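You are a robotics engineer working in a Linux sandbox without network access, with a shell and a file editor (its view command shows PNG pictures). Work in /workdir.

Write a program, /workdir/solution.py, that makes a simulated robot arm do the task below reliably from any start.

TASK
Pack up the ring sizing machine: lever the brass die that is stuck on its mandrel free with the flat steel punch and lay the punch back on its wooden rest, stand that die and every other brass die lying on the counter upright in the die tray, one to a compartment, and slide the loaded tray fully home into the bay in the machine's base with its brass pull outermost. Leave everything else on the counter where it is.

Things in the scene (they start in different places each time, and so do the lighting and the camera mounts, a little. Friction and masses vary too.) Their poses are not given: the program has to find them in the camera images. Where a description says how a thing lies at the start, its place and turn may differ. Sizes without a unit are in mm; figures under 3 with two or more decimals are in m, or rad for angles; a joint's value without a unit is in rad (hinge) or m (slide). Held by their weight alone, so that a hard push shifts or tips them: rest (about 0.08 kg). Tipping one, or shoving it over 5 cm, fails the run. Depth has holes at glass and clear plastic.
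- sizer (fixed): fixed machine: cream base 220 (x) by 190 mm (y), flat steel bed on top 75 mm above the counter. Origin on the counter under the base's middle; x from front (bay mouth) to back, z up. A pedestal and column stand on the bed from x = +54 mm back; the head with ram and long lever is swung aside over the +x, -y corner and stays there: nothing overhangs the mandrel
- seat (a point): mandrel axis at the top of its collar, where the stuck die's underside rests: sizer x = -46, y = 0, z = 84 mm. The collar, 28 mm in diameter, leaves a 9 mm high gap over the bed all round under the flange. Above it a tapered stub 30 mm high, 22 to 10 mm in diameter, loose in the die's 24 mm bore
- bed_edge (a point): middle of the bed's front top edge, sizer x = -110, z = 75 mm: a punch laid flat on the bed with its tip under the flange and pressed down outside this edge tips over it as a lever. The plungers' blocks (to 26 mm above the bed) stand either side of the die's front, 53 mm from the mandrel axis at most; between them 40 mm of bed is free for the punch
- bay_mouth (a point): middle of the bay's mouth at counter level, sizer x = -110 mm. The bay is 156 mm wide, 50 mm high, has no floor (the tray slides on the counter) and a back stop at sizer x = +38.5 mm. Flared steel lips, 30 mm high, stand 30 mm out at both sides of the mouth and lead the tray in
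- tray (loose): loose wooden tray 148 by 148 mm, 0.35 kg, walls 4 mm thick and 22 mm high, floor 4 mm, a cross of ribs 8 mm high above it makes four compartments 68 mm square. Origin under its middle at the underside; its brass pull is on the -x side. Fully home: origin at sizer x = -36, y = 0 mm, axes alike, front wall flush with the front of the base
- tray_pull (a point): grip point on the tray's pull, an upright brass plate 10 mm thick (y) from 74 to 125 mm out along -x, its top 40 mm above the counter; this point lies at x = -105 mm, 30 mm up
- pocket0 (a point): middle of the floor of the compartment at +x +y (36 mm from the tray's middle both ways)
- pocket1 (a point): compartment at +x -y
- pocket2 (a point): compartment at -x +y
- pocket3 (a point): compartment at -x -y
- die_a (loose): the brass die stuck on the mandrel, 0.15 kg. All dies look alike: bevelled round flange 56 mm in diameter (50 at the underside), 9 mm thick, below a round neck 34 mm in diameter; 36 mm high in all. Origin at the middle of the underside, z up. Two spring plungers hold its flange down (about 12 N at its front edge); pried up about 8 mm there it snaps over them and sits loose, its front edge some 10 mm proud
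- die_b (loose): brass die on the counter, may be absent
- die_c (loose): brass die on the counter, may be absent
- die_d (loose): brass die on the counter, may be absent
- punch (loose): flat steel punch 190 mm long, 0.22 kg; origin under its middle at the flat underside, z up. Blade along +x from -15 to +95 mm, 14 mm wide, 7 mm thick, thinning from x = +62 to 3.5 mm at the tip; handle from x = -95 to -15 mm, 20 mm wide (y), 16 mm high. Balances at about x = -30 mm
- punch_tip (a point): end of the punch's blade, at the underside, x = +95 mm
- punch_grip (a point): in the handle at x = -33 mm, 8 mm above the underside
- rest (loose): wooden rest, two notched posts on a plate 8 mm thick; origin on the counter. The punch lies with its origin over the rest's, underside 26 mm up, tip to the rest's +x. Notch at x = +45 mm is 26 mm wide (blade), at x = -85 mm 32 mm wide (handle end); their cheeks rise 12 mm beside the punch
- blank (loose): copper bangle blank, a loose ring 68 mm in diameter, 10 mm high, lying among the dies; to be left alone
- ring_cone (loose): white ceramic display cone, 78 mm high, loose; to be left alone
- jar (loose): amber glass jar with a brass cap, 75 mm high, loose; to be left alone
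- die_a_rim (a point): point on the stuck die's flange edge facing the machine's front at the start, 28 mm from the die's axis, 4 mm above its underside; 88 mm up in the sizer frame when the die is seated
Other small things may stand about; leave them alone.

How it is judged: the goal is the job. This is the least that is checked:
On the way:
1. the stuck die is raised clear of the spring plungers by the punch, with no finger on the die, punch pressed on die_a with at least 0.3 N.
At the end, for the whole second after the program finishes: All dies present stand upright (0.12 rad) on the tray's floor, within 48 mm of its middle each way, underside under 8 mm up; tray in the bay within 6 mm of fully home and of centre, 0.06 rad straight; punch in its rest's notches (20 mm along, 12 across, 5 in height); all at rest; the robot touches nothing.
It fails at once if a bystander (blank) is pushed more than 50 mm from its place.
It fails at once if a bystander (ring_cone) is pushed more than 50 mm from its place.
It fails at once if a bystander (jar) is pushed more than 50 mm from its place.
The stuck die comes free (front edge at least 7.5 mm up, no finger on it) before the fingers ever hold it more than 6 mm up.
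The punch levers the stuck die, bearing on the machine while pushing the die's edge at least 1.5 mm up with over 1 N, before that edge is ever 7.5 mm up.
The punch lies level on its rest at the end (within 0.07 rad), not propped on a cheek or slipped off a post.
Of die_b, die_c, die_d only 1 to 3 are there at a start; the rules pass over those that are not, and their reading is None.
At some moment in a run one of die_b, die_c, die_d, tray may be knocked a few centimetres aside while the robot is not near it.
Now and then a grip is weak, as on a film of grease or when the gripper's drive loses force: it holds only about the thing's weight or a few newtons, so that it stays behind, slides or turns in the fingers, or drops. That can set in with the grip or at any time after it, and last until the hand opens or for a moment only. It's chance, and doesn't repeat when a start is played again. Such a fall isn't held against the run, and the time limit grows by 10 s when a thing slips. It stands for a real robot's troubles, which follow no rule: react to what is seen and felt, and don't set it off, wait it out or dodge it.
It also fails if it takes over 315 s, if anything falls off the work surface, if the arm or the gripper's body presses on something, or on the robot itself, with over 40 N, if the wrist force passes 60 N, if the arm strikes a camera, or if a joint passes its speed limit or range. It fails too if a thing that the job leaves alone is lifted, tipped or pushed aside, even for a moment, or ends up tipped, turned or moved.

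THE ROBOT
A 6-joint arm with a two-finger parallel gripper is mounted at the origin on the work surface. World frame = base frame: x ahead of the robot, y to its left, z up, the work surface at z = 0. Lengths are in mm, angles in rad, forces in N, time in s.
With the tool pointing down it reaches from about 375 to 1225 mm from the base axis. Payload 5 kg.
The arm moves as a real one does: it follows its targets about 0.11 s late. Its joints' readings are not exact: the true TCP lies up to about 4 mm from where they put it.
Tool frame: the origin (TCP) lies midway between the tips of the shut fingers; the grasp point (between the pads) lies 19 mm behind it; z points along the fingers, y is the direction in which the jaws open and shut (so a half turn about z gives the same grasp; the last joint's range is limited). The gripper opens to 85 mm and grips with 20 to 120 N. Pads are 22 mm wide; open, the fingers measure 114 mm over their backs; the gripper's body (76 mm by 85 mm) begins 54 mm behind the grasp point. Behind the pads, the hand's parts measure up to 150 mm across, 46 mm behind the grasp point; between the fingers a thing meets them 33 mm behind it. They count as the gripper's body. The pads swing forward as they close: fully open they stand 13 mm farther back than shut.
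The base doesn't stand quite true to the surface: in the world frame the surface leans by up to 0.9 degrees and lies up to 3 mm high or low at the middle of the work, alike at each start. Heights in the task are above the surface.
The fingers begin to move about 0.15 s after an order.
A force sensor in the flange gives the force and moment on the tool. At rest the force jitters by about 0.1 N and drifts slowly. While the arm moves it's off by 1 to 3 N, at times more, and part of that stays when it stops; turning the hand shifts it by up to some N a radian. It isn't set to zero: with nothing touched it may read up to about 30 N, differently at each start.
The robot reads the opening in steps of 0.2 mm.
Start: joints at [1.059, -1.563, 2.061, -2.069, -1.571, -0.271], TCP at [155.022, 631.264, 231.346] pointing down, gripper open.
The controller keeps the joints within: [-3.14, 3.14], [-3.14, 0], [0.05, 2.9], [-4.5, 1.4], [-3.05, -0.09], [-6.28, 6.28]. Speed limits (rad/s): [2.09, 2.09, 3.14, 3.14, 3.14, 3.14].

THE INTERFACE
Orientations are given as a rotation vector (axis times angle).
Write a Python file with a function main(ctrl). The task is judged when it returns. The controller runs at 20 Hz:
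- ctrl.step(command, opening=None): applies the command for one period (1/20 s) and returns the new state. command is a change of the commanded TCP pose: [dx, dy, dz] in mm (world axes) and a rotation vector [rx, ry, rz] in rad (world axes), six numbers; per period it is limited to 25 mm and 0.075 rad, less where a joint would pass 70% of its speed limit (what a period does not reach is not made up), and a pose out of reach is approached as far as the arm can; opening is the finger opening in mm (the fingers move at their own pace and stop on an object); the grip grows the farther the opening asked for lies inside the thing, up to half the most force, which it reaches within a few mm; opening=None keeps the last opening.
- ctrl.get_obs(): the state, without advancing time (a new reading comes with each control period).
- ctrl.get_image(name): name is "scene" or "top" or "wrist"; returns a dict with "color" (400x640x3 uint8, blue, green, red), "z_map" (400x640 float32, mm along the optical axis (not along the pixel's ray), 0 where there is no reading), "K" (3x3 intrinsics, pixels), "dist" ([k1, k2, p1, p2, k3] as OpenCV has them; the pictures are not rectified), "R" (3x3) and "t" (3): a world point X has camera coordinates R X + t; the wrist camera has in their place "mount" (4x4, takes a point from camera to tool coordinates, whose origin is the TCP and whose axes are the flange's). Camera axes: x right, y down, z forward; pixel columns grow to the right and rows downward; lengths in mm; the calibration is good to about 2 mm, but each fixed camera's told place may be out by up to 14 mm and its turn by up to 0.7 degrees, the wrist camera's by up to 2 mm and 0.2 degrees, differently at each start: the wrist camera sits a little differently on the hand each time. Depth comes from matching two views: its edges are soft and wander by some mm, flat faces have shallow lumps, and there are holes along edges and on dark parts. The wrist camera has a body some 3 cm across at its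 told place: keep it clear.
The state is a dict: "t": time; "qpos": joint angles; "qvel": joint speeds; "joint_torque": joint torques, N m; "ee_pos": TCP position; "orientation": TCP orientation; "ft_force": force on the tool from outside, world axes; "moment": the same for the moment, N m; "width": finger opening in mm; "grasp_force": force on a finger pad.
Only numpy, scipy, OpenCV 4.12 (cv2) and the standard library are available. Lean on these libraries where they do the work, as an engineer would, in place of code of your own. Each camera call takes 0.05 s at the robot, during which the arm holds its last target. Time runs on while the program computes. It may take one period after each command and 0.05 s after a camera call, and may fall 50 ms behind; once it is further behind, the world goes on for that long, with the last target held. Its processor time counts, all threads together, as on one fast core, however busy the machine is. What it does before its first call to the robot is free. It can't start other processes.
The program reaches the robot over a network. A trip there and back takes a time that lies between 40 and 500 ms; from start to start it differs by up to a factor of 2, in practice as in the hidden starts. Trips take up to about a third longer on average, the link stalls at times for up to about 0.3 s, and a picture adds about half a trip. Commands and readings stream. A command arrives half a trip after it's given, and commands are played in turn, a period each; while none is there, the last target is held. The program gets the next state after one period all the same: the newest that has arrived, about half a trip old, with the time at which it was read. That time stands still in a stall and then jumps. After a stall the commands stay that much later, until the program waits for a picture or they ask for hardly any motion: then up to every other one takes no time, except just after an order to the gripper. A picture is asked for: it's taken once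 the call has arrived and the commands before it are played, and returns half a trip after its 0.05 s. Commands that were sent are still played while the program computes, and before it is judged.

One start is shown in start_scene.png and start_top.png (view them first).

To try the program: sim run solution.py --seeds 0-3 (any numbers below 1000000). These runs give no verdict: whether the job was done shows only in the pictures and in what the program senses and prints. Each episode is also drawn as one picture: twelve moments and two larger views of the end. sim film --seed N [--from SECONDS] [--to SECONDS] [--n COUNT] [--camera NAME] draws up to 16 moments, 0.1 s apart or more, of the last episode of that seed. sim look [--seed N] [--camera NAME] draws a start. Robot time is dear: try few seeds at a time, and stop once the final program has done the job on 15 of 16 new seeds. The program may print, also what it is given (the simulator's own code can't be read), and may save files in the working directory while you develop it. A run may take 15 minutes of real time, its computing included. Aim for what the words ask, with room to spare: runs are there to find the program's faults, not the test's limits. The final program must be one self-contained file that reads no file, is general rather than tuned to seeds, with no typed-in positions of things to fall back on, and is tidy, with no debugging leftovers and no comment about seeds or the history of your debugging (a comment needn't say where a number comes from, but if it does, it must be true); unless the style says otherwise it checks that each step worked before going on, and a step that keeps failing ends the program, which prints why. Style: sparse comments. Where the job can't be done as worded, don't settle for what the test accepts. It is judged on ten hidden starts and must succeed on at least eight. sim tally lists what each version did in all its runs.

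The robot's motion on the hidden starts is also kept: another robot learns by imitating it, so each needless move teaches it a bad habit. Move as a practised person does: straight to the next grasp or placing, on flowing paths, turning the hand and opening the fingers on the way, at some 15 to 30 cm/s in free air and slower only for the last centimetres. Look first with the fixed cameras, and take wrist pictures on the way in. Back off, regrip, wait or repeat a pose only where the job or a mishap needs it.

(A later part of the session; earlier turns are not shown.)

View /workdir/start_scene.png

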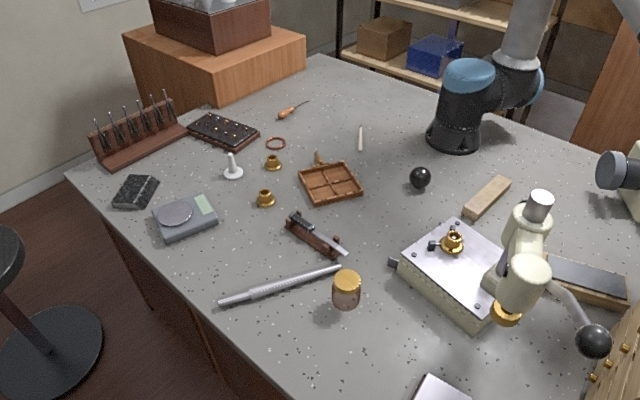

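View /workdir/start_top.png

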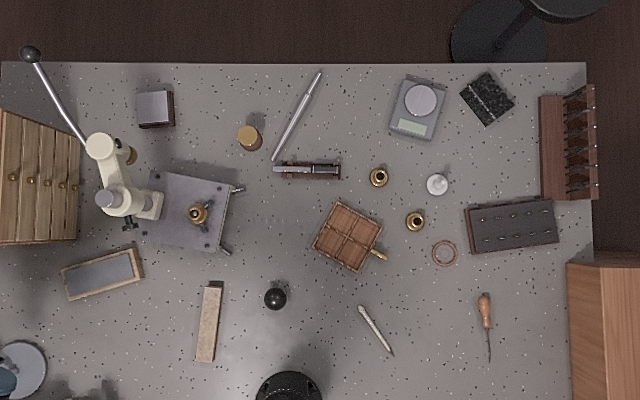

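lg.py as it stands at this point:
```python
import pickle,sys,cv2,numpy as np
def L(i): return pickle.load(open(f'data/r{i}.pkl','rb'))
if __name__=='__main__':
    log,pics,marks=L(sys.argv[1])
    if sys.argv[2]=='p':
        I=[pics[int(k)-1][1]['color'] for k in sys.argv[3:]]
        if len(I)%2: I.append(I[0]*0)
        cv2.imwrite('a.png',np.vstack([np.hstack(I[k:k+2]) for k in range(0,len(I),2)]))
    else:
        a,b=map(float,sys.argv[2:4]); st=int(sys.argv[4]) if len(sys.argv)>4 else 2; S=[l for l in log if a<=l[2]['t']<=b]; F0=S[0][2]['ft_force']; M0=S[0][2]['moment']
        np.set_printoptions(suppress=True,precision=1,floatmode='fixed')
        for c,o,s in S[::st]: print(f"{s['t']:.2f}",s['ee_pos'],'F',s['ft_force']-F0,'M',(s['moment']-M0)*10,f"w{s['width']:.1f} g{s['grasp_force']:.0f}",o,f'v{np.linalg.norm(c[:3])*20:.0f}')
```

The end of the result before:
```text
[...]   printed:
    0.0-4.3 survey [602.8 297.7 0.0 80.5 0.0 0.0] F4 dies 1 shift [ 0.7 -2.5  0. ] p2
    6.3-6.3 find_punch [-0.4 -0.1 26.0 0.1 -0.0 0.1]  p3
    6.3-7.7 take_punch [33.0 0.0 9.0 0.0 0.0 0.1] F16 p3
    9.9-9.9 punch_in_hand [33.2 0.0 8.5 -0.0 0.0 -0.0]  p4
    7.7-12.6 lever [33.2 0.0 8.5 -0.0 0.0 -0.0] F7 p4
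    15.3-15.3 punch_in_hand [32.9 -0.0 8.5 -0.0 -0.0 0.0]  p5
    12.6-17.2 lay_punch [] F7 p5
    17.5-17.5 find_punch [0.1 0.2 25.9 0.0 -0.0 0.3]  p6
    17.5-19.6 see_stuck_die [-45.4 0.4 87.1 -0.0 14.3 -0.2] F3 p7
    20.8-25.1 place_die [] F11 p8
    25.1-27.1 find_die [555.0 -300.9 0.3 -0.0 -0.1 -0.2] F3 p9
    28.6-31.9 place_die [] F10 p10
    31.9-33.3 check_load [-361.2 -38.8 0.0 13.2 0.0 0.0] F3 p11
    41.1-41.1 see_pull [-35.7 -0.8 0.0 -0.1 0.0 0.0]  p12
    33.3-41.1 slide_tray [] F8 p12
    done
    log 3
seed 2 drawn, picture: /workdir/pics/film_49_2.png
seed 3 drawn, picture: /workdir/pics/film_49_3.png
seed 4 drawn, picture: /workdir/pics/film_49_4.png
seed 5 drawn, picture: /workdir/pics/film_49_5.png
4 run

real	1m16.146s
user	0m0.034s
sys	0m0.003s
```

```bash
cd /workdir; python3 lg.py 6 49 56.5 3; echo; python3 lg.py 3 6.8 8.2 1; echo; python3 lg.py 5 51 56 3
```

View /workdir/pics/film_49_4.png

```text
49.03 [ 518.0 -212.6  105.9] F [0.0 0.0 0.0] M [0.0 0.0 0.0] w36.0 g0 30 v191
49.17 [ 512.8 -222.0   89.6] F [-0.1  0.2  0.4] M [-0.5 -0.1 -0.0] w33.5 g0 30 v168
49.34 [ 506.1 -233.8   66.3] F [ 0.2 -0.8 -1.6] M [-1.2  0.6  0.0] w30.0 g0 30 v146
49.48 [ 503.4 -238.5   43.6] F [-0.6 -1.6 -2.5] M [-1.2  0.5 -0.0] w30.0 g0 30 v60
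49.63 [ 503.0 -238.8   24.0] F [ 0.3 -0.7 -1.5] M [-0.7  0.3 -0.0] w30.0 g0 30 v3
49.79 [ 503.0 -238.6   15.5] F [-0.2 -0.3 -1.8] M [-0.7  0.2 -0.0] w30.0 g0 0.0 v0
49.94 [ 503.1 -238.7   14.6] F [-0.1 -0.6 -1.0] M [-0.7  0.3 -0.1] w27.5 g0 0.0 v0
50.08 [ 503.2 -238.8   14.6] F [-3.4  5.2 18.1] M [17.2  9.3  1.3] w8.7 g63 0.0 v0
50.23 [ 503.3 -238.8   14.7] F [-1.2  0.4  4.1] M [3.0 4.0 1.2] w8.7 g61 None v21
50.39 [ 503.0 -238.7   14.7] F [ 1.0 -1.8 -0.7] M [-3.0 -2.5 -0.2] w8.7 g60 None v105
50.54 [ 498.1 -235.4   15.0] F [ 2.6 -2.3 -5.8] M [-4.8 -4.8 -3.6] w8.7 g60 None v132
50.69 [ 484.9 -226.4   15.4] F [ 1.7 -2.1 -7.0] M [-4.4 -2.2 -2.7] w8.7 g60 None v133
50.83 [ 469.7 -215.7   15.4] F [ 1.2 -1.3 -6.9] M [-4.3 -1.7 -2.5] w8.7 g60 None v131
50.98 [ 453.7 -203.9   15.4] F [ 1.4 -1.6 -6.4] M [-4.4 -1.3 -2.4] w8.7 g60 None v120
51.14 [ 438.0 -190.9   15.4] F [ 1.6 -1.5 -7.1] M [-4.5 -0.7 -2.2] w8.7 g60 None v106
51.29 [ 425.8 -178.1   15.4] F [ 1.0 -2.3 -6.1] M [-4.9 -0.3 -2.1] w8.7 g60 None v92
51.44 [ 417.4 -165.1   15.5] F [ 0.7 -2.2 -5.1] M [-5.3  0.1 -1.8] w8.7 g60 None v76
51.59 [ 413.1 -152.5   15.6] F [ 0.3 -1.6 -5.4] M [-5.6  0.7 -1.3] w8.7 g60 None v70
51.74 [ 411.8 -141.3   15.7] F [-0.1 -1.7 -5.6] M [-5.9  0.9 -1.0] w8.7 g60 None v70
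51.88 [ 412.2 -131.4   15.8] F [-0.1 -1.3 -5.2] M [-6.2  1.2 -0.5] w8.7 g60 None v70
52.03 [ 413.5 -121.0   15.9] F [ 0.0 -2.4 -5.2] M [-6.1  1.6 -0.3] w8.7 g60 None v70
52.17 [ 415.2 -111.3   16.1] F [ 0.1 -1.6 -5.2] M [-6.1  1.6 -0.2] w8.7 g60 None v70
52.34 [417.7 -99.9  16.2] F [-0.7 -2.9 -5.8] M [-5.9  1.6 -0.2] w8.7 g60 None v70
52.49 [420.0 -89.7  16.3] F [-0.6 -2.8 -5.4] M [-5.8  1.7 -0.2] w8.7 g60 None v70
52.64 [422.5 -79.4  16.5] F [-1.0 -2.5 -5.6] M [-5.8  1.8 -0.0] w8.7 g60 None v70
52.78 [424.8 -69.8  16.6] F [-1.1 -2.2 -5.5] M [-5.8  1.6 -0.0] w8.7 g60 None v70
52.94 [427.4 -59.1  16.7] F [-0.2 -2.8 -5.1] M [-5.8  1.5 -0.1] w8.7 g60 None v70
53.08 [429.7 -49.4  16.8] F [ 0.1 -2.7 -5.7] M [-5.7  1.5 -0.3] w8.7 g60 None v70
53.24 [432.3 -38.6  17.0] F [-0.1 -2.7 -5.0] M [-5.7  1.3 -0.2] w8.7 g60 None v70
53.38 [434.5 -29.0  17.1] F [-0.0 -2.8 -5.1] M [-5.6  1.4 -0.2] w8.7 g60 None v66
53.53 [436.8 -18.8  17.2] F [-0.3 -2.5 -5.7] M [-5.5  1.4 -0.2] w8.7 g60 None v55
53.69 [439.1  -8.9  17.4] F [ 0.0 -2.1 -3.8] M [-5.5  1.3 -0.1] w8.7 g60 None v41
53.84 [440.9  -1.3  17.5] F [-0.1 -2.5 -4.4] M [-5.7  1.4 -0.1] w8.7 g60 None v28
53.98 [442.0   3.9  17.5] F [-0.6 -3.1 -3.6] M [-5.9  1.5 -0.2] w8.7 g60 None v21
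54.14 [443.1   8.4  17.6] F [-0.7 -2.9 -3.2] M [-6.3  1.6 -0.2] w8.7 g60 None v20
54.29 [443.8  11.5  17.7] F [-0.8 -3.2 -3.4] M [-6.5  1.6 -0.1] w8.7 g60 None v20
54.44 [444.5  14.4  17.7] F [ 0.0 -3.2 -3.3] M [-6.6  1.7 -0.1] w8.7 g60 None v19
54.59 [445.2  17.3  17.8] F [-0.5 -4.0 -3.0] M [-6.7  1.8 -0.2] w8.7 g60 None v5
54.74 [445.7  19.6  17.8] F [-0.9 -2.5 -2.9] M [-6.4  1.6 -0.2] w8.7 g60 30 v0
54.89 [445.9  20.3  17.8] F [-0.9 -3.0 -2.7] M [-6.7  1.8 -0.1] w8.7 g60 30 v0
55.03 [446.0  20.4  17.8] F [-0.6 -1.2 -1.3] M [-1.4  0.6 -0.2] w24.4 g0 None v6
55.18 [446.0  20.4  17.9] F [-0.4 -1.0 -0.8] M [-1.4  0.6 -0.2] w30.0 g0 None v87
55.33 [445.7  19.8  20.2] F [-0.4 -0.3 -2.0] M [-1.1  0.6 -0.1] w30.0 g0 None v192
55.49 [444.6  15.8  36.0] F [ 0.7  0.1 -3.3] M [-1.1  0.7 -0.0] w30.0 g0 None v183
55.64 [443.2   8.7  63.3] F [-0.0 -1.4 -2.7] M [-1.5  0.8 -0.1] w30.0 g0 None v77
55.78 [442.0   3.0  85.8] F [ 0.2 -0.5 -0.5] M [-1.7  0.7 -0.0] w30.0 g0 None v4
55.86 [441.5   1.3  92.7] F [-0.3 -0.9  0.3] M [-1.7  0.8 -0.1] w30.0 g0 None v0

6.84 [709.2 -44.7  91.7] F [0.0 0.0 0.0] M [0.0 0.0 0.0] w50.0 g0 40 v217
6.89 [709.6 -44.7  84.0] F [-0.4  0.8  0.5] M [-0.2  0.4 -0.1] w50.0 g0 40 v194
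6.95 [710.2 -44.6  73.1] F [ 0.5  1.1 -0.5] M [ 0.0 -0.3  0.1] w42.8 g0 40 v159
6.99 [710.5 -44.5  64.6] F [-0.0  1.0 -0.4] M [-0.1  0.0 -0.0] w40.2 g0 40 v124
7.04 [710.7 -44.4  54.3] F [ 0.6  0.7 -0.0] M [-0.3 -0.0  0.0] w40.0 g0 40 v94
7.10 [710.8 -44.3  43.5] F [-0.6  0.1 -0.8] M [-0.2 -0.3  0.1] w40.0 g0 40 v68
7.14 [710.8 -44.2  36.9] F [-0.9 -0.1 -1.1] M [-0.4 -0.0  0.1] w40.0 g0 40 v42
7.19 [710.8 -44.1  30.6] F [-0.7  0.7  0.1] M [-0.2  0.1  0.0] w40.0 g0 40 v19
7.24 [710.9 -44.0  25.6] F [-0.5 -0.1 -0.4] M [-0.5  0.3 -0.0] w40.0 g0 40 v4
7.29 [710.9 -44.0  22.1] F [-0.5 -0.0 -0.8] M [-0.2  0.1  0.0] w40.0 g0 10.0 v0
7.34 [710.9 -43.9  19.8] F [-0.8  0.2 -0.1] M [-0.4  0.2  0.1] w40.0 g0 10.0 v0
7.40 [710.9 -43.9  18.5] F [-0.1 -0.4 -0.1] M [-0.3 -0.1  0.1] w40.0 g0 10.0 v0
7.43 [711.0 -43.9  18.2] F [-0.2  0.1  0.1] M [-0.2 -0.1 -0.0] w40.0 g0 10.0 v0
7.49 [711.1 -43.9  17.9] F [-0.1  0.5 -0.0] M [-0.2  0.1  0.0] w40.0 g0 10.0 v0
7.54 [711.1 -43.9  17.9] F [-0.4  0.5  0.1] M [-0.1  0.1 -0.0] w34.2 g0 10.0 v0
7.58 [711.1 -44.0  17.9] F [-0.4  0.3  0.1] M [-0.1  0.1 -0.0] w28.0 g0 10.0 v0
7.64 [711.1 -44.0  17.9] F [ 1.1  1.1 15.5] M [ 1.7 -5.4  0.5] w19.3 g27 10.0 v0
7.69 [711.3 -44.0  18.1] F [-0.4  0.1  0.6] M [-0.3 -0.0  0.0] w18.9 g59 10.0 v0
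7.74 [711.3 -44.0  18.1] F [-0.4  0.3  1.7] M [ 0.0 -0.4 -0.0] w18.9 g59 10.0 v0
7.79 [711.3 -44.0  18.1] F [-0.3  0.0  2.0] M [-0.1 -0.6  0.0] w18.9 g59 None v6
7.83 [711.3 -44.0  18.1] F [-0.2  0.2  2.0] M [ 0.0 -0.7 -0.0] w18.9 g59 None v23
7.89 [711.3 -44.0  18.1] F [0.1 0.1 1.2] M [-0.2 -1.6 -0.0] w18.9 g59 None v53
7.94 [711.2 -44.0  18.2] F [-0.1  0.1 -2.1] M [-0.4 -0.2  0.1] w18.9 g59 None v87
8.00 [711.0 -43.9  18.7] F [-0.0  0.4 -3.4] M [-0.2 -0.1  0.1] w18.9 g59 None v122
8.04 [710.8 -43.9  19.9] F [ 0.1  0.8 -3.3] M [-0.2 -0.1  0.0] w18.9 g59 None v157
8.09 [710.7 -43.9  22.5] F [ 0.0  0.4 -3.2] M [ 0.1  0.2 -0.2] w18.9 g59 None v190
8.15 [710.6 -44.0  27.7] F [ 0.1 -0.2 -3.7] M [-0.1 -0.2  0.1] w18.9 g59 None v202
8.19 [710.6 -44.0  32.8] F [ 0.2  0.5 -4.2] M [-0.1 -0.1 -0.0] w18.9 g59 None v191

51.03 [ 500.6 -119.7   15.3] F [0.0 0.0 0.0] M [0.0 0.0 0.0] w8.7 g62 None v128
51.18 [ 509.3 -122.7   15.4] F [  2.7  -0.8 -13.5] M [-5.5 -8.2  0.1] w8.7 g60 None v135
51.32 [ 524.6 -128.0   15.8] F [  3.2  -1.5 -13.5] M [ -8.4 -11.9  -1.6] w8.7 g60 None v115
51.48 [ 545.2 -133.2   15.9] F [  3.8  -2.2 -13.0] M [ -8.9 -11.6  -1.1] w8.7 g60 None v80
51.63 [ 561.0 -133.0   16.1] F [  4.3  -3.3 -13.8] M [-11.0 -12.4  -1.5] w8.7 g60 None v118
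51.77 [ 569.5 -124.5   16.3] F [  4.2  -4.2 -12.6] M [-12.9 -12.9  -2.4] w8.7 g60 None v102
51.91 [ 573.1 -110.4   16.4] F [  4.2  -3.0 -12.7] M [-11.3 -13.8  -3.1] w8.7 g60 None v83
52.08 [575.2 -93.5  16.6] F [  5.1  -3.1 -12.4] M [-11.0 -13.8  -3.3] w8.7 g60 None v70
52.23 [576.6 -80.5  16.8] F [  4.3  -3.5 -12.9] M [-11.2 -13.6  -3.5] w8.7 g60 None v69
52.37 [577.8 -71.1  16.9] F [  3.8  -4.5 -12.4] M [-11.7 -13.6  -3.5] w8.7 g60 None v70
52.53 [579.7 -59.7  17.0] F [  3.8  -3.6 -13.2] M [-11.6 -13.6  -3.7] w8.7 g60 None v70
52.67 [581.6 -50.6  17.1] F [  4.3  -3.8 -12.9] M [-11.6 -13.9  -3.8] w8.7 g60 None v69
52.82 [584.2 -40.5  17.2] F [  4.5  -3.6 -12.7] M [-11.6 -14.0  -3.9] w8.7 g60 None v67
52.98 [587.6 -30.2  17.4] F [  4.1  -3.5 -12.6] M [-11.6 -14.2  -4.0] w8.7 g60 None v65
53.12 [591.4 -20.8  17.5] F [  4.2  -3.2 -12.5] M [-11.4 -14.4  -4.0] w8.7 g60 None v63
53.27 [595.6 -12.0  17.6] F [  4.5  -3.7 -11.7] M [-11.5 -14.3  -4.1] w8.7 g60 None v61
53.43 [600.2  -3.2  17.7] F [  4.2  -3.9 -12.1] M [-11.6 -14.5  -4.2] w8.7 g60 None v60
53.58 [604.8   4.7  17.9] F [  4.4  -4.4 -11.2] M [-11.9 -14.5  -4.1] w8.7 g60 None v60
53.73 [609.4  12.4  18.0] F [  4.8  -3.8 -11.8] M [-12.3 -14.1  -3.9] w8.7 g60 None v63
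53.88 [613.6  19.8  18.1] F [  4.1  -4.5 -10.4] M [-12.9 -13.9  -3.7] w8.7 g60 None v68
54.03 [617.7  29.0  18.3] F [ 4.5 -5.3 -9.8] M [-13.3 -14.2  -3.7] w8.7 g61 None v70
54.17 [619.8  38.3  18.5] F [ 4.6 -5.7 -9.5] M [-13.8 -14.5  -3.6] w8.7 g61 None v69
54.33 [620.8  49.3  18.6] F [ 5.2 -5.0 -8.9] M [-14.1 -14.5  -3.7] w8.7 g61 None v54
54.48 [621.3  59.2  18.8] F [ 4.7 -5.3 -8.1] M [-14.1 -14.3  -3.7] w8.7 g61 None v38
54.62 [621.8  66.7  18.9] F [ 4.2 -5.4 -7.7] M [-14.4 -14.1  -3.6] w8.7 g61 None v25
54.78 [622.3  72.6  18.9] F [ 4.1 -5.4 -7.4] M [-14.6 -14.1  -3.6] w8.7 g61 None v20
54.93 [622.6  76.4  19.0] F [ 4.1 -5.4 -6.8] M [-15.0 -14.0  -3.6] w8.7 g61 None v20
55.08 [622.9  79.4  19.0] F [ 4.9 -5.4 -7.1] M [-15.2 -14.1  -3.6] w8.7 g61 None v20
55.21 [623.1  81.9  19.1] F [ 4.5 -5.5 -7.1] M [-15.2 -13.9  -3.6] w8.7 g61 None v16
55.36 [623.4  84.9  19.1] F [ 3.9 -5.7 -7.0] M [-15.3 -13.9  -3.6] w8.7 g61 None v2
55.52 [623.6  87.3  19.2] F [ 4.3 -5.7 -6.7] M [-15.2 -14.0  -3.6] w8.7 g61 30 v0
55.67 [623.6  87.8  19.2] F [  5.2  -4.2 -11.3] M [-11.1 -15.4  -3.6] w9.3 g37 30 v0
55.83 [623.4  88.0  19.0] F [ 4.8 -2.4 -8.7] M [ -7.2 -14.1  -3.6] w29.5 g0 None v23
55.98 [623.4  87.9  19.2] F [ 4.8 -2.6 -8.7] M [ -7.2 -14.0  -3.6] w30.0 g0 None v122
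```

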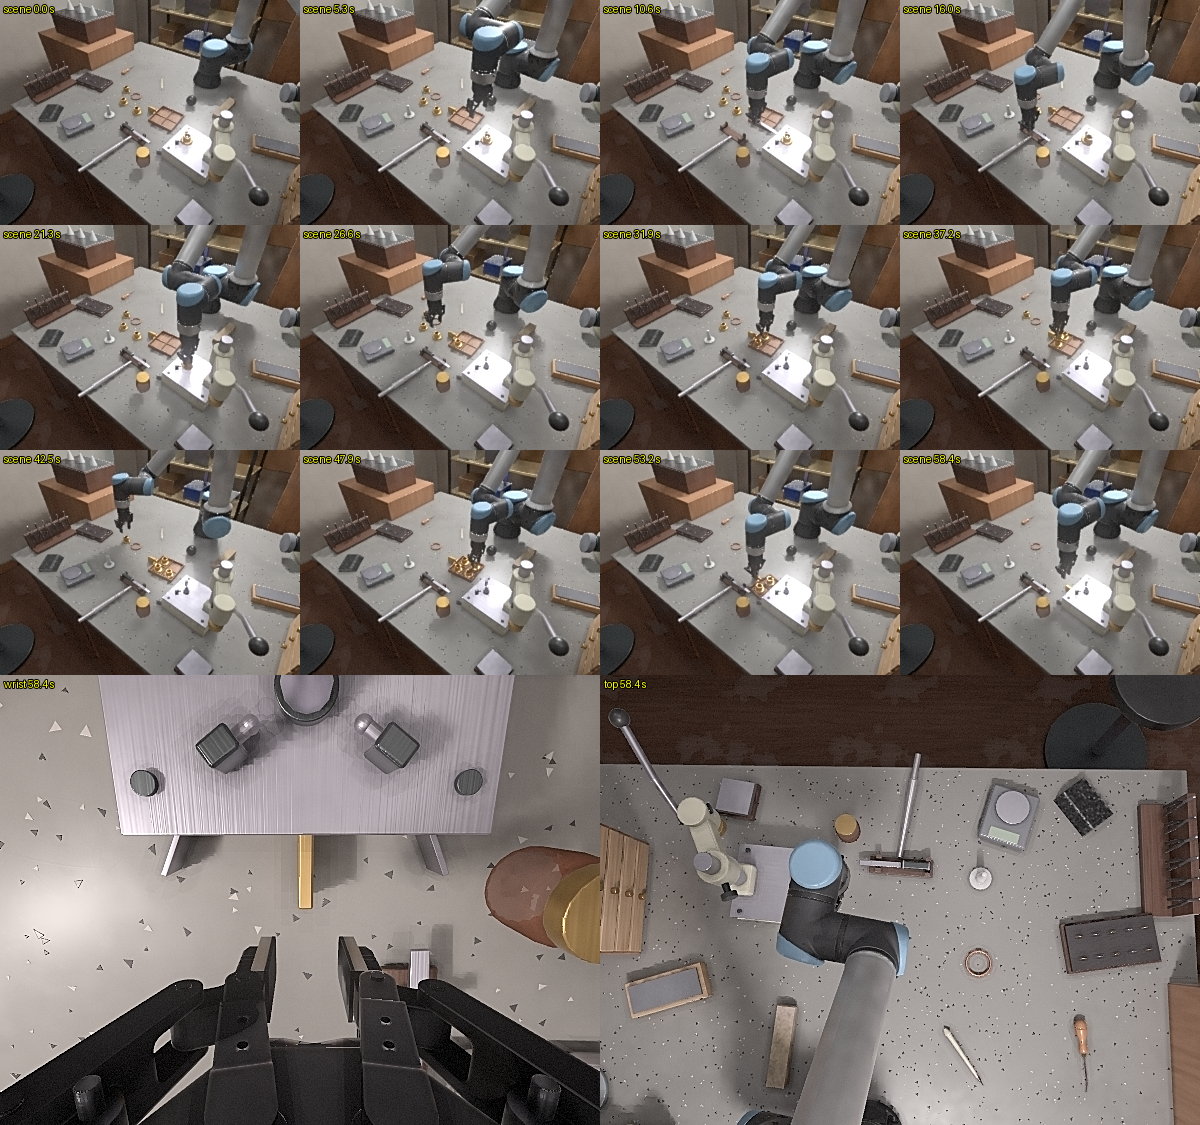

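```bash
cd /workdir; sim run dev.py --seeds 10-17 > o.txt; grep -vE "place_die|take_punch|lay_punch|lever|drawn" o.txt
```

```text
seed 10: ran (61.09 s, 2.51 s of it while the program computed)
  peaks (forces smoothed over 0.04 s; joint_speed as a share of its limit): {'wrist_N': 12.29, 'joint_speed': 0.32}
  printed:
    0.0-4.1 survey [554.4 356.9 0.0 78.3 0.0 0.0] F2 dies 3 shift [ 1.6 -3.7  0. ] p2
    6.6-6.6 find_punch [-0.7 0.0 25.8 0.2 -0.0 0.4]  p3
    10.4-10.4 punch_in_hand [33.3 0.0 8.6 0.0 0.0 0.0]  p4
    16.2-16.2 punch_in_hand [33.4 0.0 8.6 0.0 -0.0 -0.0]  p5
    18.5-18.5 find_punch [-0.1 0.2 25.8 -0.4 -0.0 0.3]  p6
    18.5-20.8 see_stuck_die [-45.8 -0.2 87.2 -0.0 14.3 -0.1] F3 p7
    26.3-28.5 find_die [569.9 -221.2 0.2 0.0 0.1 -0.1] F2 p9
    34.2-36.4 find_die [347.7 -260.9 0.3 -0.0 0.4 0.0] F3 p11
    41.9-44.5 find_die [493.6 -304.0 0.3 -0.0 0.2 0.0] F3 p13
    49.9-51.9 check_load [-346.3 -10.8 0.0 20.9 0.0 0.0] F2 p15
    59.6-59.6 see_pull [-34.8 0.7 0.0 0.1 0.0 0.0]  p16
    51.9-59.6 slide_tray [] F12 p16
    done
    log 9
seed 11: ran (61.67 s, 2.58 s of it while the program computed)
  peaks (forces smoothed over 0.04 s; joint_speed as a share of its limit): {'wrist_N': 13.56, 'joint_speed': 0.28}
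  printed:
    0.0-4.4 survey [623.3 351.3 0.0 76.1 0.0 0.0] F3 dies 3 shift [20.1 -2.7  0. ] p2
    7.0-7.0 find_punch [-0.9 0.1 25.9 0.3 -0.2 -0.6]  p3
    11.0-11.0 punch_in_hand [33.3 0.0 8.6 -0.0 -0.0 -0.0]  p4
    16.8-16.8 punch_in_hand [33.6 0.0 8.6 -0.0 0.0 -0.0]  p5
    19.2-19.2 find_punch [-0.4 0.5 25.9 0.1 -0.2 -0.8]  p6
    19.2-21.8 see_stuck_die [-44.3 0.4 87.2 -0.1 14.5 -0.5] F3 p7
    28.0-30.0 find_die [591.1 -307.2 0.2 -0.0 -0.1 0.4] F2 p9
    35.3-37.3 find_die [398.8 -300.4 0.3 -0.0 -0.0 0.3] F3 p11
    42.5-44.9 find_die [651.0 -293.8 0.3 -0.0 0.3 0.0] F3 p13
    49.9-51.6 check_load [-479.2 -6.6 0.0 -1.4 0.0 0.0] F3 p15
    60.2-60.2 see_pull [-33.5 -0.5 0.0 0.2 0.0 0.0]  p16
    51.6-60.2 slide_tray [] F14 p16
    done
    log 10
seed 12: ran (46.38 s, 1.58 s of it while the program computed)
  peaks (forces smoothed over 0.04 s; joint_speed as a share of its limit): {'wrist_N': 9.84, 'joint_speed': 0.31}
  printed:
    0.0-4.2 survey [625.2 328.5 0.0 78.4 0.0 0.0] F4 dies 1 shift [  0. -10.   0.] p2
    6.8-6.8 find_punch [-1.1 0.0 25.9 0.3 -0.1 0.8]  p3
    10.7-10.7 punch_in_hand [33.1 0.0 8.7 0.0 0.1 0.0]  p4
    16.5-16.5 punch_in_hand [33.1 -0.0 8.7 -0.0 0.0 -0.0]  p5
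    18.8-18.8 find_punch [0.3 0.7 25.9 0.5 -0.1 0.2]  p6
    18.8-21.3 see_stuck_die [-45.7 0.3 87.5 -0.0 14.5 -0.1] F3 p7
    27.3-29.5 find_die [632.2 -307.9 0.2 0.0 0.1 0.2] F3 p9
    34.9-36.2 check_load [-492.4 78.6 0.0 -13.7 0.0 0.0] F2 p11
    45.0-45.0 see_pull [-34.6 0.4 0.0 0.3 0.0 0.0]  p12
    36.2-45.0 slide_tray [] F11 p12
    done
    log 8
seed 13: ran (43.52 s, 1.72 s of it while the program computed)
  peaks (forces smoothed over 0.04 s; joint_speed as a share of its limit): {'wrist_N': 8.29, 'joint_speed': 0.32}
  printed:
    0.0-4.6 survey [549.2 220.0 0.0 79.9 0.0 0.0] F3 dies 1 shift [ -9.3 -11.2   0. ] p2
    6.7-6.7 find_punch [-0.9 -0.0 26.0 -0.4 -0.1 0.6]  p3
    10.4-10.4 punch_in_hand [32.9 0.0 8.7 -0.0 -0.1 0.0]  p4
    16.1-16.1 punch_in_hand [33.2 0.0 8.7 0.0 -0.0 0.0]  p5
    18.5-18.5 find_punch [0.3 0.0 25.9 0.5 -0.0 0.8]  p6
    18.5-20.5 see_stuck_die [-45.3 0.3 87.5 -0.0 14.3 -0.0] F3 p7
    25.7-27.7 find_die [571.6 -206.3 0.3 -0.0 -0.1 0.2] F4 p9
    32.3-34.1 check_load [-240.7 -26.4 0.0 36.3 0.0 0.0] F3 p11
    42.1-42.1 see_pull [-34.4 -0.9 0.0 -0.5 0.0 0.0]  p12
    34.1-42.1 slide_tray [] F7 p12
    done
    log 7
seed 14: stopped at 13.52 s: the force at the wrist passed 60 N (13.52 s, 1.24 s of it while the program computed)
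  peaks (forces smoothed over 0.04 s; joint_speed as a share of its limit): {'wrist_N': 64.12, 'joint_speed': 0.36}
  printed:
    0.0-4.1 survey [576.7 367.0 0.0 90.2 0.0 0.0] F2 dies 2 shift [  9.5 -13.8   0. ] p2
    6.5-6.5 find_punch [-1.0 0.4 26.0 0.0 -0.1 -0.1]  p3
    9 s: the grip was lost
    9.8-9.8 find_punch [1.1 0.9 26.2 179.4 -9.1 -17.2]  p4
    log 11
seed 15: ran (43.69 s, 1.49 s of it while the program computed)
  peaks (forces smoothed over 0.04 s; joint_speed as a share of its limit): {'wrist_N': 8.18, 'joint_speed': 0.3}
  printed:
    0.0-4.3 survey [561.9 251.3 0.0 78.3 0.0 0.0] F5 dies 1 shift [  3.6 -10.4   0. ] p2
    6.5-6.5 find_punch [-0.9 0.2 25.8 -0.0 -0.0 0.1]  p3
    10.5-10.5 punch_in_hand [33.8 -0.0 8.6 0.0 -0.0 -0.0]  p4
    16.1-16.1 punch_in_hand [33.6 0.0 8.6 -0.0 0.0 -0.0]  p5
    18.3-18.3 find_punch [0.0 0.4 25.8 0.3 -0.1 1.0]  p6
    18.3-20.4 see_stuck_die [-45.5 0.1 87.2 -0.0 14.4 -0.2] F2 p7
    25.4-27.9 find_die [640.4 -316.1 0.3 -0.0 -0.1 -0.0] F3 p9
    33.0-34.8 check_load [-213.8 -8.6 0.0 21.5 0.0 0.0] F2 p11
    42.4-42.4 see_pull [-34.9 -0.8 0.0 -0.6 0.0 0.0]  p12
    34.8-42.4 slide_tray [] F7 p12
    done
    log 12
seed 16: ran (61.9 s, 2.31 s of it while the program computed)
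  peaks (forces smoothed over 0.04 s; joint_speed as a share of its limit): {'wrist_N': 11.05, 'joint_speed': 0.27}
  printed:
    0.0-4.4 survey [564.4 291.7 0.0 81.6 0.0 0.0] F3 dies 3 shift [11.1  7.   0. ] p2
    6.3-6.3 find_punch [-0.3 -0.4 26.1 0.1 -0.1 1.1]  p3
    9.8-9.8 punch_in_hand [32.9 0.0 8.8 0.0 -0.0 -0.0]  p4
    15.1-15.1 punch_in_hand [32.5 0.0 8.7 -0.0 -0.4 -0.0]  p5
    17.4-17.4 find_punch [-0.2 -0.2 26.1 -0.4 -0.1 1.8]  p6
    17.4-19.4 see_stuck_die [-43.3 -0.1 87.6 -0.2 14.0 -0.7] F3 p7
    25.1-27.1 find_die [512.0 -317.7 0.4 -0.0 -0.1 0.1] F3 p9
    29 s: the grip was lost
    29.9-30.8 find_die [511.8 -317.6 0.3 0.0 -0.1 -0.1] F2 p10
    35.5-37.4 find_die [387.8 -332.6 0.4 -0.0 -0.2 0.2] F3 p12
    42.8-45.4 find_die [520.6 -420.0 0.4 0.0 0.1 -0.0] F3 p14
    50.7-52.4 check_load [-406.7 6.6 0.0 9.9 0.0 0.0] F2 p16
    60.5-60.5 see_pull [-36.5 -0.4 0.0 -0.1 0.0 0.0]  p17
    52.4-60.5 slide_tray [] F11 p17
    done
    log 14
seed 17: ran (50.58 s, 1.72 s of it while the program computed)
  peaks (forces smoothed over 0.04 s; joint_speed as a share of its limit): {'wrist_N': 11.36, 'joint_speed': 0.29}
  printed:
    0.0-4.2 survey [527.9 274.8 0.0 81.7 0.0 0.0] F3 dies 2 shift [ 17.9 -15.1   0. ] p2
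    6.4-6.4 find_punch [-1.0 0.0 26.0 0.3 -0.1 -0.4]  p3
    10.0-10.0 punch_in_hand [33.6 -0.0 8.8 0.0 0.0 -0.0]  p4
    15.5-15.5 punch_in_hand [33.4 -0.0 8.8 -0.0 -0.0 -0.0]  p5
    17.8-17.8 find_punch [0.4 -0.5 26.0 -0.4 -0.1 -0.9]  p6
    17.8-19.9 see_stuck_die [-45.6 0.3 87.6 -0.1 14.2 -0.4] F3 p7
    25.1-27.3 find_die [602.2 -319.6 0.4 0.0 0.1 -0.1] F2 p9
    32.4-34.7 find_die [521.1 -375.2 0.3 0.0 -0.4 0.1] F3 p11
    40.0-41.7 check_load [-305.7 -20.3 0.0 16.2 0.0 0.0] F2 p13
    49.2-49.2 see_pull [-33.8 -0.3 0.0 -0.2 0.0 0.0]  p14
    41.7-49.2 slide_tray [] F7 p14
    done
    log 13
8 run
```

```bash
cd /workdir; python3 lg.py 11 7.4 10 2; python3 lg.py 11 p 3 4; python3 lg.py 14 28 30 2; sim film --seed 14 --from 7.8 --to 13.5 --n 12
```

View /workdir/a.png

```text
7.40 [697.2 -63.5  31.7] F [0.0 0.0 0.0] M [0.0 0.0 0.0] w40.0 g0 40 v18
7.51 [697.1 -63.4  22.2] F [-0.5  0.6 -0.6] M [ 0.0 -0.1 -0.2] w40.0 g0 10.0 v0
7.61 [697.2 -63.4  18.8] F [-1.0  0.8 -0.1] M [ 0.0 -0.1 -0.1] w40.0 g0 10.0 v0
7.70 [697.3 -63.4  18.2] F [-0.5  0.3 -0.1] M [ 0.1 -0.2 -0.1] w40.0 g0 10.0 v0
7.80 [697.4 -63.4  18.1] F [-0.8  0.3 -0.0] M [ 0.1 -0.2 -0.0] w28.0 g0 10.0 v0
7.91 [697.6 -63.5  18.3] F [-0.5  0.2  0.9] M [-0.3 -0.1  0.0] w18.9 g59 10.0 v0
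8.00 [697.6 -63.5  18.3] F [-0.3  0.5  2.4] M [ 0.2 -0.7 -0.0] w18.9 g59 None v6
8.10 [697.6 -63.5  18.3] F [-0.3  0.4  2.4] M [ 0.2 -0.8 -0.1] w18.9 g59 None v53
8.21 [697.3 -63.4  18.4] F [-0.3  0.6 -2.3] M [ 0.0  0.1 -0.1] w19.5 g26 None v122
8.31 [697.0 -63.4  20.8] F [-0.7  0.5 -2.3] M [-0.1 -0.2 -0.2] w19.5 g24 None v190
8.40 [696.9 -63.5  27.9] F [-0.5  0.3 -2.7] M [ 0.1 -0.5 -0.1] w19.5 g19 None v192
8.49 [696.9 -63.6  40.7] F [-0.3  0.8 -1.7] M [ 0.0  0.4 -0.2] w19.1 g15 None v151
8.60 [697.1 -63.9  60.9] F [-0.6  0.1  0.1] M [ 0.0 -0.2 -0.0] w10.0 g0 50 v0
8.70 [696.9 -63.6  78.4] F [ 0.4 -0.4  1.3] M [-0.6 -0.6 -0.1] w10.0 g0 50 v0
8.80 [696.0 -62.0  90.1] F [-0.0  0.7  1.4] M [ 0.5 -0.2 -0.0] w10.0 g0 50 v0
8.91 [695.4 -61.4  92.5] F [-0.7  0.6 -0.5] M [ 0.2 -0.2 -0.1] w18.4 g0 50 v0
9.00 [695.2 -61.4  92.6] F [-0.4  0.6 -0.7] M [ 0.1 -0.3 -0.1] w32.0 g0 None v23
9.11 [695.1 -61.3  92.6] F [-0.4  0.7 -0.7] M [ 0.1 -0.2 -0.1] w48.2 g0 None v87
9.21 [695.0 -61.3  93.5] F [-0.4  0.6 -0.9] M [ 0.0 -0.2 -0.1] w50.0 g0 None v117
9.30 [694.8 -61.4  97.8] F [-1.2  1.0 -0.9] M [ 0.0 -0.2 -0.2] w50.0 g0 None v61
9.41 [694.9 -61.5 108.2] F [-0.6  0.3 -0.4] M [ 0.2 -0.2 -0.0] w50.0 g0 None v10
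9.49 [695.1 -61.7 116.2] F [-0.8  0.8  0.7] M [ 0.0 -0.2 -0.1] w50.0 g0 None v0
9.61 [695.1 -61.8 121.6] F [-0.8  0.7  0.5] M [ 0.1 -0.1 -0.0] w50.0 g0 None v0
28.02 [ 511.6 -317.8   23.2] F [0.0 0.0 0.0] M [0.0 0.0 0.0] w50.0 g0 24.0 v0
28.13 [ 511.7 -317.7   17.3] F [ 0.2 -0.6 -0.4] M [ 0.2  0.3 -0.2] w50.0 g0 24.0 v0
28.23 [ 511.8 -317.8   16.1] F [ 0.1 -0.5  0.7] M [ 0.0  0.3 -0.2] w50.0 g0 24.0 v0
28.32 [ 511.8 -317.9   15.9] F [ 0.1 -0.3  0.9] M [ 0.0  0.0 -0.2] w42.8 g0 24.0 v0
28.43 [ 512.1 -318.2   16.3] F [-0.4  0.9  9.3] M [5.7 2.5 0.0] w31.5 g59 24.0 v0
28.53 [ 512.1 -318.2   16.3] F [-0.3 -0.1  7.3] M [ 2.5  1.7 -0.1] w31.5 g59 None v6
28.62 [ 512.1 -318.2   16.3] F [ 0.3 -0.5  6.4] M [ 1.4  1.0 -0.1] w31.5 g59 None v53
28.73 [ 511.8 -317.8   16.2] F [ 0.9 -0.7  0.0] M [-0.1 -0.5 -0.1] w33.5 g7 None v122
28.82 [ 511.7 -317.8   18.4] F [ 0.8 -0.1 -1.3] M [ 0.2 -0.3 -0.1] w33.7 g5 None v165
28.93 [ 511.6 -317.8   26.8] F [ 1.3 -0.9 -1.1] M [ 0.2 -0.6 -0.1] w33.7 g2 None v153
29.03 [ 511.6 -318.0   40.7] F [-0.3 -0.5 -0.9] M [ 0.1  0.3 -0.2] w24.4 g0 None v149
29.12 [ 511.3 -317.1   55.1] F [ 0.4 -0.9  0.7] M [-0.6 -0.1 -0.1] w24.0 g0 50 v0
29.23 [ 509.6 -312.3   69.6] F [0.3 0.5 3.2] M [ 1.2  0.5 -0.1] w24.0 g0 50 v0
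29.32 [ 508.8 -309.7   74.0] F [ 0.2 -0.3  0.4] M [ 0.8  0.5 -0.1] w24.6 g0 50 v0
29.43 [ 508.4 -309.1   74.7] F [ 0.1 -0.5  0.3] M [ 0.2  0.3 -0.2] w39.7 g0 None v6
29.53 [ 508.4 -309.0   74.7] F [ 0.1 -0.7  0.1] M [ 0.1  0.2 -0.2] w50.0 g0 None v53
29.61 [ 508.3 -309.0   74.8] F [-0.1 -0.8 -0.1] M [ 0.0  0.3 -0.2] w50.0 g0 None v116
29.73 [ 508.2 -308.9   77.1] F [ 0.9 -0.2 -1.0] M [ 0.2  0.1 -0.0] w50.0 g0 None v106
29.82 [ 508.1 -309.0   84.4] F [-0.5  0.2 -0.4] M [ 0.4  0.4 -0.1] w50.0 g0 None v38
29.93 [ 508.2 -309.2   96.1] F [ 0.7 -1.5  0.9] M [ 0.1  0.1 -0.3] w50.0 g0 None v3
picture: /workdir/pics/part_0_14.png
```

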